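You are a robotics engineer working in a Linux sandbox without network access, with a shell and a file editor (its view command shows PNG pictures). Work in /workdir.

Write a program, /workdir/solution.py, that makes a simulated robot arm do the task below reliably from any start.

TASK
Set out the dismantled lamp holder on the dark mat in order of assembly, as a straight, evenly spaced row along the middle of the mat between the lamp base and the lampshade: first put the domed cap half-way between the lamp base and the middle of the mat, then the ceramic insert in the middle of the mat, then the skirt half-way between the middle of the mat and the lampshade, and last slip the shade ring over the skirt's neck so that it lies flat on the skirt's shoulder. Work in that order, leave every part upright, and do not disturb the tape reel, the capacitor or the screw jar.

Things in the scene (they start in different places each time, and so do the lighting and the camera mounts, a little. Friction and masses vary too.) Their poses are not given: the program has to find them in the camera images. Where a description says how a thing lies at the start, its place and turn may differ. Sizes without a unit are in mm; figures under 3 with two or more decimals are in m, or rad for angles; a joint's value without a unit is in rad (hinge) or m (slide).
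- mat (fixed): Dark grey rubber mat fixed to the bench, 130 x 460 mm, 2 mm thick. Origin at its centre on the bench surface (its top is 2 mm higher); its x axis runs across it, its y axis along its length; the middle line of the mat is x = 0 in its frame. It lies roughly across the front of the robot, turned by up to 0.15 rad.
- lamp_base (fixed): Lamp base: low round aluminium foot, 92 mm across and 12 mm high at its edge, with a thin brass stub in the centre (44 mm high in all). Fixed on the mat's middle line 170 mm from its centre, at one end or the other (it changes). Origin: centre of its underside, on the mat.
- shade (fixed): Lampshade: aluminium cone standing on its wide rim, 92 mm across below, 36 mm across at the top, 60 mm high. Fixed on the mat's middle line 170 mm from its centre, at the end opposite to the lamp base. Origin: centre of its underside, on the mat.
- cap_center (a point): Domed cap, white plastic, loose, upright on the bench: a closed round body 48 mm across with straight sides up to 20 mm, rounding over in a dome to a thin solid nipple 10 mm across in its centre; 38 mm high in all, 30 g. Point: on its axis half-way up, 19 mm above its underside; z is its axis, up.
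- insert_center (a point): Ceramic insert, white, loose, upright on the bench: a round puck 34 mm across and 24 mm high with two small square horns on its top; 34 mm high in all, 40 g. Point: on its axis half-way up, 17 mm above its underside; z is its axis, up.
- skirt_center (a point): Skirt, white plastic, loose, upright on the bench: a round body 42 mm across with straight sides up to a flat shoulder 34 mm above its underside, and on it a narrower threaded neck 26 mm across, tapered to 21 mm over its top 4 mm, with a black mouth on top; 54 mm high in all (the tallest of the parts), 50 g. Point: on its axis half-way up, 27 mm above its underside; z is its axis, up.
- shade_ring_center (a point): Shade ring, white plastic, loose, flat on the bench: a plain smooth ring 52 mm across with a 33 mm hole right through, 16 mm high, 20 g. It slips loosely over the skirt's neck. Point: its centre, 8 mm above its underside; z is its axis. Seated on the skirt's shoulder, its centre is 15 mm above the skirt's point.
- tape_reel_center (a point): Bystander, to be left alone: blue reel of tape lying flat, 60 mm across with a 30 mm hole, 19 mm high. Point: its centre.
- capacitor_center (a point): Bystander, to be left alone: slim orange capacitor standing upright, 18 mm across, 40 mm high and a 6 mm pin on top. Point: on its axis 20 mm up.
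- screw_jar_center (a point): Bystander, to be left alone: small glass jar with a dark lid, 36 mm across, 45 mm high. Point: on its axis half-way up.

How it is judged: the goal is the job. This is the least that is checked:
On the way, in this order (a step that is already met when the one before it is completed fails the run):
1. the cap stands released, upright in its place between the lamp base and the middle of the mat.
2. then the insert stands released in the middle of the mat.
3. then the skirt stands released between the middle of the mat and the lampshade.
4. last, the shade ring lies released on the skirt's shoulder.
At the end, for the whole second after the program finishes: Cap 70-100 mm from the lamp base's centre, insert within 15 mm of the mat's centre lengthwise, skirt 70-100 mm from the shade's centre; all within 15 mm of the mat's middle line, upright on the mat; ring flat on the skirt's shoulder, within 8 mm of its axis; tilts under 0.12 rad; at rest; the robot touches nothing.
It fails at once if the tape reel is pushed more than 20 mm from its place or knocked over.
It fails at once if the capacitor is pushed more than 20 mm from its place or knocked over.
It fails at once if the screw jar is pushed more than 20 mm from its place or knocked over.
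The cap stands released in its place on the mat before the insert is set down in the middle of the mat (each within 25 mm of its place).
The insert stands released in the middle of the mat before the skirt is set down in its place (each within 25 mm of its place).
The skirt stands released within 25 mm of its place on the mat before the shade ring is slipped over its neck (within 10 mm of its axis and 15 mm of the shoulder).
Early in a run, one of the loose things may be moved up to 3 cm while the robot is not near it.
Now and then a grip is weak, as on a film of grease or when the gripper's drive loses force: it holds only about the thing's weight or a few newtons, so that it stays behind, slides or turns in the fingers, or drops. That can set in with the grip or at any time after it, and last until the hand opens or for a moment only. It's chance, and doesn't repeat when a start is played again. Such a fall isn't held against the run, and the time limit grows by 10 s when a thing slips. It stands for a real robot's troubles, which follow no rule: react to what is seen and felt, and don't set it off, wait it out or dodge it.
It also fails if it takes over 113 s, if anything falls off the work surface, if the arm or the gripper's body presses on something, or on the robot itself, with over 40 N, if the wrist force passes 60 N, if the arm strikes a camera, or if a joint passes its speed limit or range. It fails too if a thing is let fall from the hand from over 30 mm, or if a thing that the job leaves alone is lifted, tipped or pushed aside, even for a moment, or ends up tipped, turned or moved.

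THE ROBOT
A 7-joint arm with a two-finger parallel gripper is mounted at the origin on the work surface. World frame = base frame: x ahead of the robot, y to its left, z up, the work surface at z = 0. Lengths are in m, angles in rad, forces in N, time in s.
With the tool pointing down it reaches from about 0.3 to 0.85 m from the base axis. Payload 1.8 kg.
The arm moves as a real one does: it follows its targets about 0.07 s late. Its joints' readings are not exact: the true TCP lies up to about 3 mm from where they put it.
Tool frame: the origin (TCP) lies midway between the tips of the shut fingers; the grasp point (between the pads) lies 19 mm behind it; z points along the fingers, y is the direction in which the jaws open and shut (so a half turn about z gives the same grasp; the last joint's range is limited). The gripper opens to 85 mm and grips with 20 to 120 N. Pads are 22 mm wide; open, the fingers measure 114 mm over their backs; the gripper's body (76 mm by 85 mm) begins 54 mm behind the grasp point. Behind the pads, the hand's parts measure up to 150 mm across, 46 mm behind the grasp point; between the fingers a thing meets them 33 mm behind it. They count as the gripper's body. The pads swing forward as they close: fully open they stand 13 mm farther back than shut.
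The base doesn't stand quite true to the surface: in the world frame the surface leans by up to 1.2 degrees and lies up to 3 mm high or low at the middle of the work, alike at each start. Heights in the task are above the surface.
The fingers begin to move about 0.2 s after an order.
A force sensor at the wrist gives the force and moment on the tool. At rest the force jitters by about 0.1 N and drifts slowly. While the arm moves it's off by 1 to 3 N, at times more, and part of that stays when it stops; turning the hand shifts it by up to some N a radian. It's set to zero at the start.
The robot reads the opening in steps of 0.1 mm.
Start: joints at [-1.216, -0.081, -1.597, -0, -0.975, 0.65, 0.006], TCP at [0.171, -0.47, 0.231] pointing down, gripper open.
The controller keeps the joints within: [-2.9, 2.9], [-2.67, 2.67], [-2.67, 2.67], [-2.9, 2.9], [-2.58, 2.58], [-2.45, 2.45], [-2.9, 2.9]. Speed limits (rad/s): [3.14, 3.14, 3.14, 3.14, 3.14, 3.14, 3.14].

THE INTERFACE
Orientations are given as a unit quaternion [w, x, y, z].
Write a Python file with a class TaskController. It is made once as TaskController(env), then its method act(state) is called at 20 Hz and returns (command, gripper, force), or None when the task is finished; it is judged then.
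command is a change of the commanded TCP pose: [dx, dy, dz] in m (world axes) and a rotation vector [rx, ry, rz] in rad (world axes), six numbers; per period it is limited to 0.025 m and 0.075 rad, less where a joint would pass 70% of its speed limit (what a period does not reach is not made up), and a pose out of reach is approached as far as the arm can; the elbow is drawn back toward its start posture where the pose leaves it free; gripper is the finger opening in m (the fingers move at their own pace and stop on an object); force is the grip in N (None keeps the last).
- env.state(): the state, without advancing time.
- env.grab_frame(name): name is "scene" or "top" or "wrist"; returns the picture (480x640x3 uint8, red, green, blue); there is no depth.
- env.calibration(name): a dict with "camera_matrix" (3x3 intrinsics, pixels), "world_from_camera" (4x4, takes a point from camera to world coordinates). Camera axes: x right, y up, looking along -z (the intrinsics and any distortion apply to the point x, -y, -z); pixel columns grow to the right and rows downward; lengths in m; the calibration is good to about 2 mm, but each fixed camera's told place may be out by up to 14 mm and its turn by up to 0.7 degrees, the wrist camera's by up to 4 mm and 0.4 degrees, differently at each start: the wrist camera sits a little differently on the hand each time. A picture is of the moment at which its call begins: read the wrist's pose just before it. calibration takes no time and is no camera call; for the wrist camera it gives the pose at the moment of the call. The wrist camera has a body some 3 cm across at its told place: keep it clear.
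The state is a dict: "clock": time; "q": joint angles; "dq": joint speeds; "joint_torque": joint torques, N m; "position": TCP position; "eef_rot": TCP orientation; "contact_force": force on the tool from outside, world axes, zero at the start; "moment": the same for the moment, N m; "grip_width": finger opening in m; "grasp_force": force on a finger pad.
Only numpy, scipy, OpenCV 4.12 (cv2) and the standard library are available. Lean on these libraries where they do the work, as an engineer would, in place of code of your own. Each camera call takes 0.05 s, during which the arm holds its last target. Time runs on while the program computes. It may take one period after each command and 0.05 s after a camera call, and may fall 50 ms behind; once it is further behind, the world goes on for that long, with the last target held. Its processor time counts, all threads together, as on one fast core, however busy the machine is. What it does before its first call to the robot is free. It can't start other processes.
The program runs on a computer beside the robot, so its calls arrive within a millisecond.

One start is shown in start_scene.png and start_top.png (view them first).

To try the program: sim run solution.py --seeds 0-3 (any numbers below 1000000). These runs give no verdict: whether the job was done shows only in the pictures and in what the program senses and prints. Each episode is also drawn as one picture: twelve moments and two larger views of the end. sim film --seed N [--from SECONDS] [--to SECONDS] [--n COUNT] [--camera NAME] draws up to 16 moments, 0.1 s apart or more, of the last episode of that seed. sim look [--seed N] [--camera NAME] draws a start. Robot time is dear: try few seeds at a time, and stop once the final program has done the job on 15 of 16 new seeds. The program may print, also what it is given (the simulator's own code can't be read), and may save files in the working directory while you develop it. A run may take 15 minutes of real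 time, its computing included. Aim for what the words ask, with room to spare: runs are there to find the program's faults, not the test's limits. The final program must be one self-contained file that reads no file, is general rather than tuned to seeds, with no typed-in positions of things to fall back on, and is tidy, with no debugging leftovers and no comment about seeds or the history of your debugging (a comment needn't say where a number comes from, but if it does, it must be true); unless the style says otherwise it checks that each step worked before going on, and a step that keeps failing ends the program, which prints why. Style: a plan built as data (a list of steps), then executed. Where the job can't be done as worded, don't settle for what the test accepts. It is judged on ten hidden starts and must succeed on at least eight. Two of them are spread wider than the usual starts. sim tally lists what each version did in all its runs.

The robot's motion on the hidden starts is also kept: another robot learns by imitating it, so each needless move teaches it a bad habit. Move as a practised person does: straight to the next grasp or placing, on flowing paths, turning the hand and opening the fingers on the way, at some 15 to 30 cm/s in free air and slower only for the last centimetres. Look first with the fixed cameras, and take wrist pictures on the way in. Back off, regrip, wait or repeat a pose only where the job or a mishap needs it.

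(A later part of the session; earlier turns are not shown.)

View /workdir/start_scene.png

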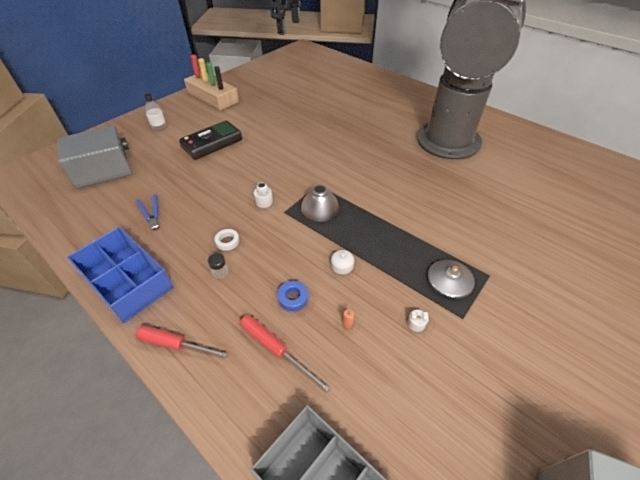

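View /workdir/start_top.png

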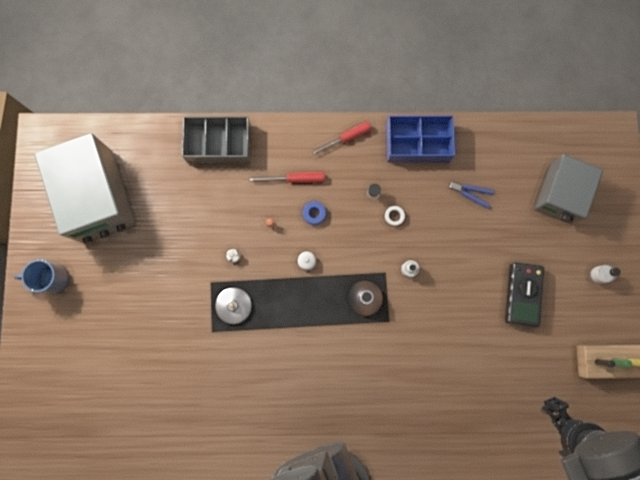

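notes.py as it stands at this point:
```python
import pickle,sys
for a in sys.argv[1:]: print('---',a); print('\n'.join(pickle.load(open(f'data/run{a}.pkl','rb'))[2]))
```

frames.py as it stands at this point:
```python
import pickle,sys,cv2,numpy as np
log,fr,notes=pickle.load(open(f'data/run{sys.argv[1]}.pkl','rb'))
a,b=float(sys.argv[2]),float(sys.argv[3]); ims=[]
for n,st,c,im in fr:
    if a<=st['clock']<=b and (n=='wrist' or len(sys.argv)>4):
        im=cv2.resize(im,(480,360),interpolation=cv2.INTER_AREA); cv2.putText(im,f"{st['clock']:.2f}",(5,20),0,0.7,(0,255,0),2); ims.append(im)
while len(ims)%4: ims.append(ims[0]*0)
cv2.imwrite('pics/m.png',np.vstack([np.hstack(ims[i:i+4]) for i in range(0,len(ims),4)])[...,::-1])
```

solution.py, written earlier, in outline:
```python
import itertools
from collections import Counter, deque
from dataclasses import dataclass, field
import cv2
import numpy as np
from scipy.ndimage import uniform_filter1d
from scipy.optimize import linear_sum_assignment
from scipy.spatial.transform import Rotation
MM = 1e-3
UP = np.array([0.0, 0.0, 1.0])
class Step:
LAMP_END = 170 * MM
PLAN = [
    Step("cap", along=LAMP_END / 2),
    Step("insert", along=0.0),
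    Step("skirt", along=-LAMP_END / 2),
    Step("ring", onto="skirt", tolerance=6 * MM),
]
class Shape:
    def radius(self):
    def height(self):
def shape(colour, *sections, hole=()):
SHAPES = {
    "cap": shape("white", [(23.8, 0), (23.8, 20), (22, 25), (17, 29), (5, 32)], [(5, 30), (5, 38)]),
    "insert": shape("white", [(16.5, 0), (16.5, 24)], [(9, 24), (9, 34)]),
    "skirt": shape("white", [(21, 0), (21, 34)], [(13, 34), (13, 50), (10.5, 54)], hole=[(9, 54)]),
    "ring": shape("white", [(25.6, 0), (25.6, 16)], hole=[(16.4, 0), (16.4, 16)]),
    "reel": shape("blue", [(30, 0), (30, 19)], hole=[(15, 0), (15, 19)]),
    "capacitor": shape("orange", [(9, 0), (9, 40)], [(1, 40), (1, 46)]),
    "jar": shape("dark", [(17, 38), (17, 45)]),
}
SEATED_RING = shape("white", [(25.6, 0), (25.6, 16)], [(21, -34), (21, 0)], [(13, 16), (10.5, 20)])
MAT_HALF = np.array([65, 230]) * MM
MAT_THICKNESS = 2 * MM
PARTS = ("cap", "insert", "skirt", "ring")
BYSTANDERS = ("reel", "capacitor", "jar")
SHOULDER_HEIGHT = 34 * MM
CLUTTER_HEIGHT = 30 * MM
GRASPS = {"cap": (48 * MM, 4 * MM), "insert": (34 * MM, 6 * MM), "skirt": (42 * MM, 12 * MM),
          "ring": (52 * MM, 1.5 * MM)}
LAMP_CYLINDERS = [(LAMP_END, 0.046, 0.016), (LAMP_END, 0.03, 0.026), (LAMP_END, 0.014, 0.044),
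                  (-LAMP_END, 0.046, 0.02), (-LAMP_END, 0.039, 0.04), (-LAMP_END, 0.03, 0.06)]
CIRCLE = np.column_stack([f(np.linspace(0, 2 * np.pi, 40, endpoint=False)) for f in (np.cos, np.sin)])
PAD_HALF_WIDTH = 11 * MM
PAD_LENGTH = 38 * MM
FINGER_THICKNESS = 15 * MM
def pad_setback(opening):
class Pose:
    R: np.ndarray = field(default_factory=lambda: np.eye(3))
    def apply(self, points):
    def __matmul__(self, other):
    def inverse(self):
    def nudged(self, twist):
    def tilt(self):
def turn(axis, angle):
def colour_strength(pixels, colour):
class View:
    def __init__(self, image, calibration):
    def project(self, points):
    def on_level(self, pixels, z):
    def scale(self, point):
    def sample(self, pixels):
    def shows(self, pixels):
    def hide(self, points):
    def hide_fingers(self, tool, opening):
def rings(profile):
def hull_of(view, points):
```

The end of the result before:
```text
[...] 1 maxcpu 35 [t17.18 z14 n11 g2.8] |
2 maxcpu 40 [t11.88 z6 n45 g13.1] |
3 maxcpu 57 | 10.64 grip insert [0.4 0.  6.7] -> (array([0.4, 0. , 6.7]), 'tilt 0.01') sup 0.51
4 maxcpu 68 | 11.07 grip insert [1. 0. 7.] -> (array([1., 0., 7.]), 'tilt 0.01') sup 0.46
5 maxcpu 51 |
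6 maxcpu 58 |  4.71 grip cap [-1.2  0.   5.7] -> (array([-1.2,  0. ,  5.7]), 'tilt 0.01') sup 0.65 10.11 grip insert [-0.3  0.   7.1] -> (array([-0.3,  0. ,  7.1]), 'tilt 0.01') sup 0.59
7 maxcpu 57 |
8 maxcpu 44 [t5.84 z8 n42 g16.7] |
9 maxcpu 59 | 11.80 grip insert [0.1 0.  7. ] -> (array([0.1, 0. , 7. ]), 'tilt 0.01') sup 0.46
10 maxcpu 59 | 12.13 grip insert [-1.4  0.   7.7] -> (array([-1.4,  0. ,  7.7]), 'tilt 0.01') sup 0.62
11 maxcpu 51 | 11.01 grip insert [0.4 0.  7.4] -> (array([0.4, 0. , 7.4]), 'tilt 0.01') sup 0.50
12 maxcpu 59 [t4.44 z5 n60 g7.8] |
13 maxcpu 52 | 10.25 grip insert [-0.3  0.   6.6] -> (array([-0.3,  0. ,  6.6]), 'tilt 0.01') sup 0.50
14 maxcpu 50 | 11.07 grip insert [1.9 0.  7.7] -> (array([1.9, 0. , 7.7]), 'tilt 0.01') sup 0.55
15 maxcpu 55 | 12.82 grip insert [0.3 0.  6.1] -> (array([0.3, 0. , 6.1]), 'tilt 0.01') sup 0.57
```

```bash
cd /workdir; python3 notes.py 11 15; python3 frames.py 11 10 22; cp pics/m.png pics/m1.png; python3 frames.py 15 0 16; cp pics/m.png pics/m2.png
```

View /workdir/pics/m1.png

View /workdir/pics/m2.png

```text
--- 11
 0.81 see z231 mat [406.7 -16.9   2. ] [ 0.   0.  -7.9] False
 1.16 see z226 mat [423.9 -12.   -0.2] [ 0.2  0.2 -8. ] True
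 2.46 see z138 mat [422.7 -12.4  -0.1] [-0.1 -0.2 -8.1] True cap[  4.8 -23.1   1.4] skirt[-0.5 -2.4  1.7]
 5.06 grip cap [-0.5  0.   5.5] -> (array([0.9, 0.4, 4.7]), 'tilt 0.00') sup 0.90
 5.06 see z35 mat [421.  -12.2   0.6] [-0.  -0.2 -8.1] True
 6.46 let go at [433.1  73.1   1.5] push 1.4 w 46.8
 7.41 see z58 mat [422.6 -12.5   2.6] [ 0.2 -0.6 -8.4] True cap[ 0.7 -0.7  2.5]
 8.46 see z91 mat [422.7 -15.4   2.3] [ 0.2 -0.5 -8.4] True insert[-1.2 -5.4 -0.9]
11.01 grip insert [0.4 0.  7.4] -> (array([0.4, 0. , 7.4]), 'tilt 0.01') sup 0.50
11.01 see z79 mat [421.5 -15.2   2.2] [ 0.1 -0.5 -8.4] True
11.91 let go at [421.9 -14.3  12.1] push 21.2 w 32.6
12.76 see z51 mat [422.6 -15.3   3.5] [-0.  -0.6 -8.3] True insert[1.8 0.5 1.5]
13.61 see z105 mat [423.3 -15.4   2.9] [-0.  -0.4 -8.3] True skirt[-0.3 -3.4  3.9]
15.86 grip skirt [-0.5  0.  13.3] -> (array([-1.5,  0.3, 13.8]), 'tilt 0.01') sup 0.89
15.86 see z45 mat [420.2 -14.9   3.8] [-0.1 -0.4 -8.5] True
16.86 let go at [ 408.4 -100.    16.9] push 10.0 w 41.0
17.81 see z74 mat [422.7 -15.5   4.1] [-0.1 -0.8 -8.4] True skirt[2.  0.6 0.5]
19.26 see z93 mat [422.7 -15.5   4.1] [-0.1 -0.8 -8.4] True
19.61 see z70 mat [422.7 -15.5   4.1] [-0.1 -0.8 -8.4] True capacitor[-3.1 -5.4 -0.1]
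19.96 see z62 mat [422.7 -15.5   4.1] [-0.1 -0.8 -8.4] True capacitor[-0.1  0.1 -0. ]
24.31 grip ring [0.5 0.  0.8] -> (array([-1.4, -0.1,  7.9]), 'tilt 0.03') sup 0.82
24.31 see z87 mat [420.6 -15.2   4.8] [-0.1 -1.  -8.4] True skirt[-2.3 -2.2  0.4]
25.76 let go at [ 406. -101.   43.] push 5.3 w 50.7
27.11 see z118 mat [422.  -15.4   3.4] [-0.1 -1.1 -8.3] True insert[-0.7 -0.5 -0.3] ring[ 0.5 -1.3 -1.7]
--- 15
 1.02 see z231 mat [430.4  16.3   2. ] [ 0.   0.  -7.7] False
 1.38 see z227 mat [433.1  14.9   2. ] [ 0.  -0.  -7.7] True
 3.62 see z110 mat [433.2  14.5   2.3] [-0.1 -0.  -7.8] True reel[-3.7 -4.6  0. ] skirt[-1.9 -3.   0.3]
 4.03 see z73 mat [433.2  14.5   2.3] [-0.1 -0.  -7.8] True cap[-3.4 -7.2 -0.5] skirt[-2.  -1.9 -0.6]
 6.33 grip cap [-0.1  0.   5.1] -> (array([-3.1,  0.3,  8.5]), 'tilt 0.01') sup 0.76
 6.33 see z63 mat [433.2  14.5   2.3] [-0.1 -0.  -7.8] True
 7.78 let go at [445.7  96.3   6.2] push 0.1 w 46.7
 8.72 see z63 mat [432.4  14.5   2.5] [-0.2  0.2 -7.9] True cap[ 1.  -1.7  0.5]
 9.57 see z103 mat [432.8  14.3   2.2] [-0.2  0.4 -7.8] True
 9.93 see z74 mat [432.8  14.3   2.2] [-0.2  0.4 -7.8] True
10.32 see z57 mat [432.8  14.3   2.2] [-0.2  0.4 -7.8] True insert[-4.  -5.9 -0. ]
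12.82 grip insert [0.3 0.  6.1] -> (array([0.3, 0. , 6.1]), 'tilt 0.01') sup 0.57
12.82 see z66 mat [428.3  14.8   2.6] [-0.3  0.5 -7.9] True
14.07 let go at [428.4  14.9   5.9] push 9.0 w 32.9
14.97 see z53 mat [432.2  14.5   2.9] [-0.2  0.  -7.8] True insert[1.4 0.3 0.6]
15.62 see z105 mat [432.7  14.4   2.8] [-0.2  0.2 -7.9] True
15.97 see z83 mat [433.1  14.3   2.3] [-0.2  0.2 -7.9] True skirt[ 0.2 -0.3 -0.3]
17.93 grip skirt [-0.   0.  12.2] -> (array([ 0.4,  0.3, 10.5]), 'tilt 0.01') sup 0.94
17.93 see z43 mat [433.1  14.3   2.3] [-0.2  0.2 -7.9] True
18.77 let go at [421.2 -69.2  13.1] push 26.3 w 41.1
19.73 see z77 mat [432.4  14.5   2.5] [-0.2  0.3 -7.9] True insert[ 0.5  0.9 -0.6] skirt[0.6 0.4 0.5]
20.73 see z103 mat [431.6   9.4   2.3] [-0.2  0.4 -7.9] True ring[-1.6 -3.7 -0.2]
23.57 grip ring [-0.8  0.   2.2] -> (array([-2.3,  0.1,  1.7]), 'tilt 0.06') sup 0.87
23.57 see z85 mat [431.6   9.4   2.3] [-0.2  0.4 -7.9] True
25.02 let go at [422.7 -71.5  35.5] push 6.9 w 50.8
26.43 see z118 mat [431.5   9.5   2.1] [-0.2  0.3 -7.9] True insert[-0.8 -0.3 -0.6] ring[ 1.5 -1.7 -0.2]
```

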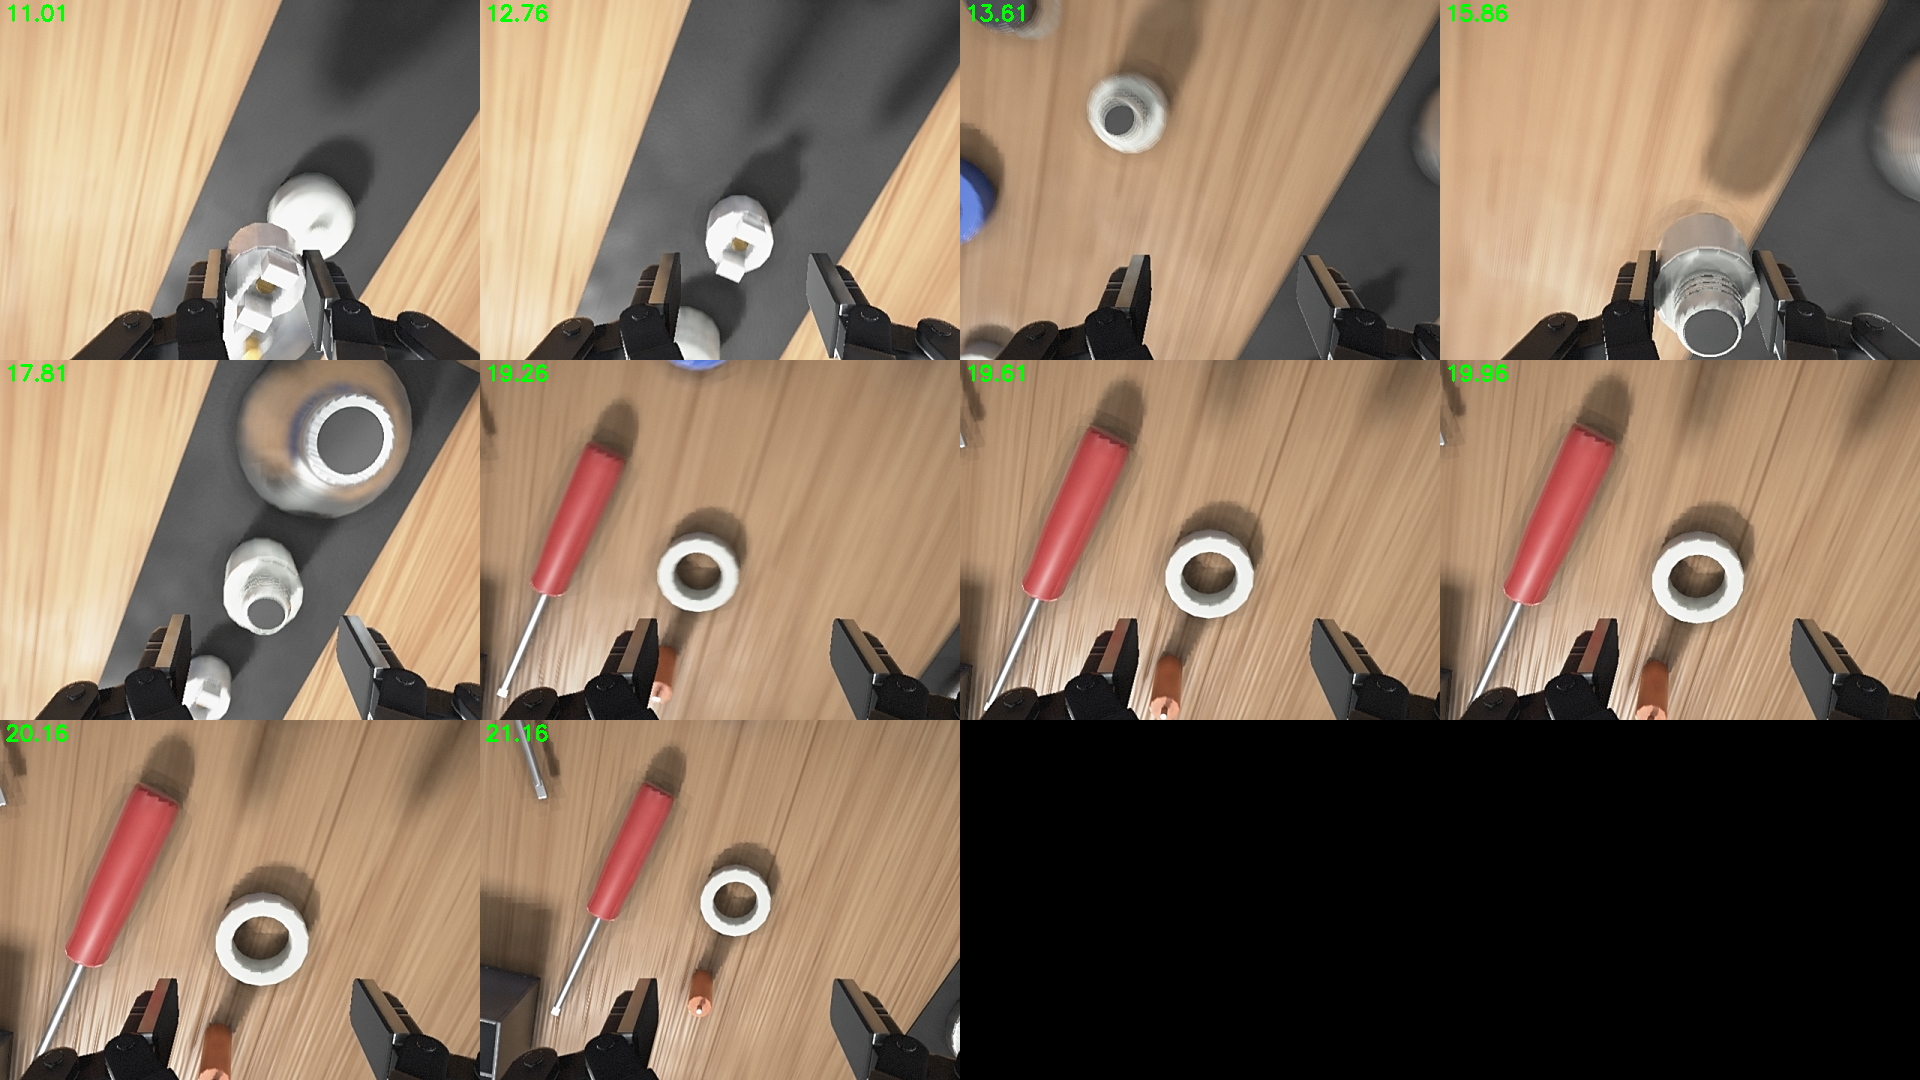

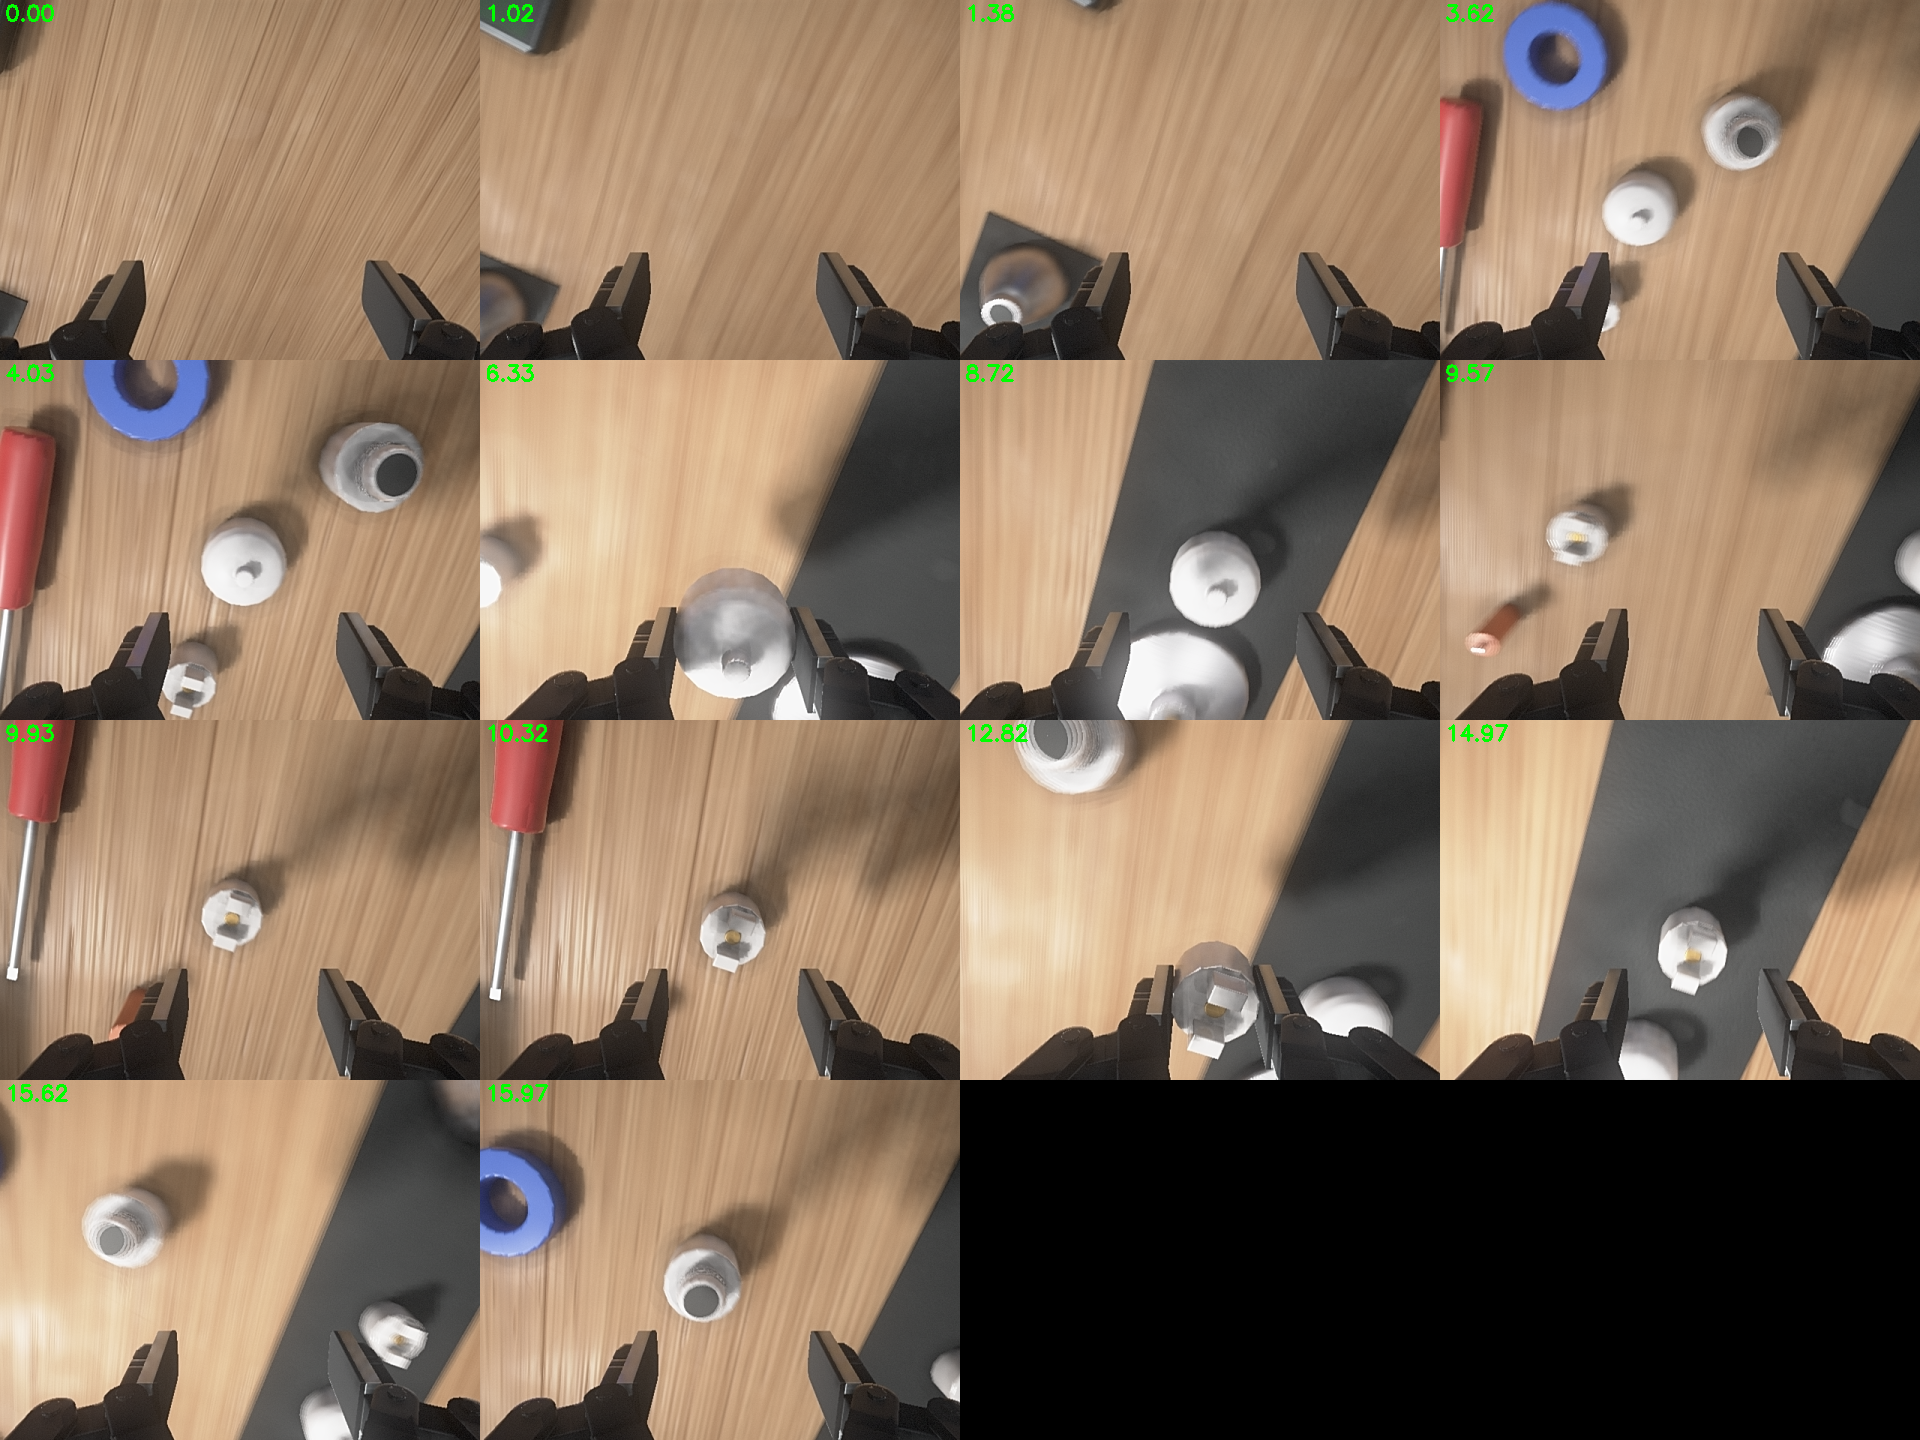

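```bash
cd /workdir; cat > t5.py <<'E'
import pickle,time,sys
from solution import *
from scipy.optimize import least_squares
np.set_printoptions(precision=1,suppress=True,linewidth=190)
def tp(st): return Pose(st['position'],Rotation.from_quat(st['eef_rot'],scalar_first=True).as_matrix())
for seed in range(4,16):
    log,fr,notes=pickle.load(open(f'data/run{seed}.pkl','rb'))
    n,st,c,im=fr[0]; w=View(im,c); tool=tp(st)
    f=fit_outline(w,'black',lambda p:straight_edges(w,p,pad_edges(st['grip_width']),15),tool,spread(.005,.005,.005,1e-5,1e-5,1e-5),(22,10,4,3))
    off=(f.pose.p-tool.p)@tool.R
    T=np.array([l[0]['clock'] for l in log]); P=np.array([l[0]['position'] for l in log])
    import re
    m=[np.array(x.split(),float) for x in re.findall(r'\[(.*?)\]',[n for n in notes if 'mat' in n][-1])[:2]]
    mat=Pose(m[0]*1e-3,turn('z',np.radians(m[1][2]))); D=[]
    for n,st,c,im in fr[1:]:
        if n!='wrist': continue
        w=View(im,c); tool=tp(st); w.camera.p-=tool.R@off; w.hide_fingers(tool,st['grip_width'])
        v=(st['position']-np.array([np.interp(st['clock']-0.05,T,P[:,i]) for i in range(3)]))/0.05
        D.append((w,v))
    out=[]
    for tau in (0,.005,.01,.015,.02,.025,.03):
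        Q=[]
        for w,v in D:
            w.camera.p-=tau*v
            f=fit_mat(w,mat,spread(.01,.01,1e-3,1e-3,1e-3,1e-3),0.008); w.camera.p+=tau*v
            if f.support>0.6 and f.visible>0.1: Q.append((mat.inverse().apply(f.pose.p)[0]))
        out.append(np.std(Q)*1e3)
    print(seed,off*1e3,np.round(out,2).tolist())
log,fr,notes=pickle.load(open(f'data/run15.pkl','rb'))
a=[f[3] for f in fr if f[0]=='wrist' and abs(f[1]['clock']-9.57)<.02][0][170:310,90:250]
b=[f[3] for f in fr if f[0]=='wrist' and abs(f[1]['clock']-3.62)<.02][0][100:340,200:474]
cv2.imwrite('pics/m.png',np.hstack([cv2.resize(x,(800,700),interpolation=cv2.INTER_CUBIC) for x in (a,b)])[...,::-1])
E
OMP_NUM_THREADS=1 python3 t5.py
```

View /workdir/pics/m.png

```text
4 [-0.2 -1.2  1.9] [0.58, 1.1, 1.89, 2.73, 3.57, 4.32, 5.27]
5 [ 1.6 -0.4  0.5] [0.67, 0.95, 1.64, 2.42, 3.21, 4.01, 4.82]
6 [-0.9 -0.2 -4.1] [0.56, 1.07, 1.67, 2.34, 3.14, 3.82, 4.74]
7 [-1.  -2.4 -2.2] [0.65, 1.21, 1.92, 2.66, 3.41, 4.16, 4.92]
8 [-2.1 -2.8 -2.2] [0.72, 0.36, 0.83, 1.48, 2.17, 2.84, 3.5]
9 [-0.9  0.3 -2.3] [0.74, 0.22, 0.91, 1.75, 2.5, 2.75, 4.14]
10 [-3.2 -3.8  0.7] [0.3, 0.58, 1.15, 1.74, 2.34, 2.95, 3.56]
11 [-4.2 -0.2 -0.4] [1.32, 0.73, 0.53, 0.99, 1.61, 2.27, 2.85]
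12 [ 0.4 -1.7 -3.6] [0.3, 0.83, 1.66, 2.5, 3.34, 4.19, 5.05]
13 [-1.1  0.6 -3.1] [0.3, 0.9, 1.69, 2.49, 3.29, 4.09, 4.9]
14 [-2.6 -0.4 -1.9] [0.58, 0.54, 0.9, 1.56, 2.13, 2.7, 3.28]
15 [-0.3 -5.  -3.7] [2.52, 1.73, 1.04, 0.95, 1.43, 2.2, 3.05]
```

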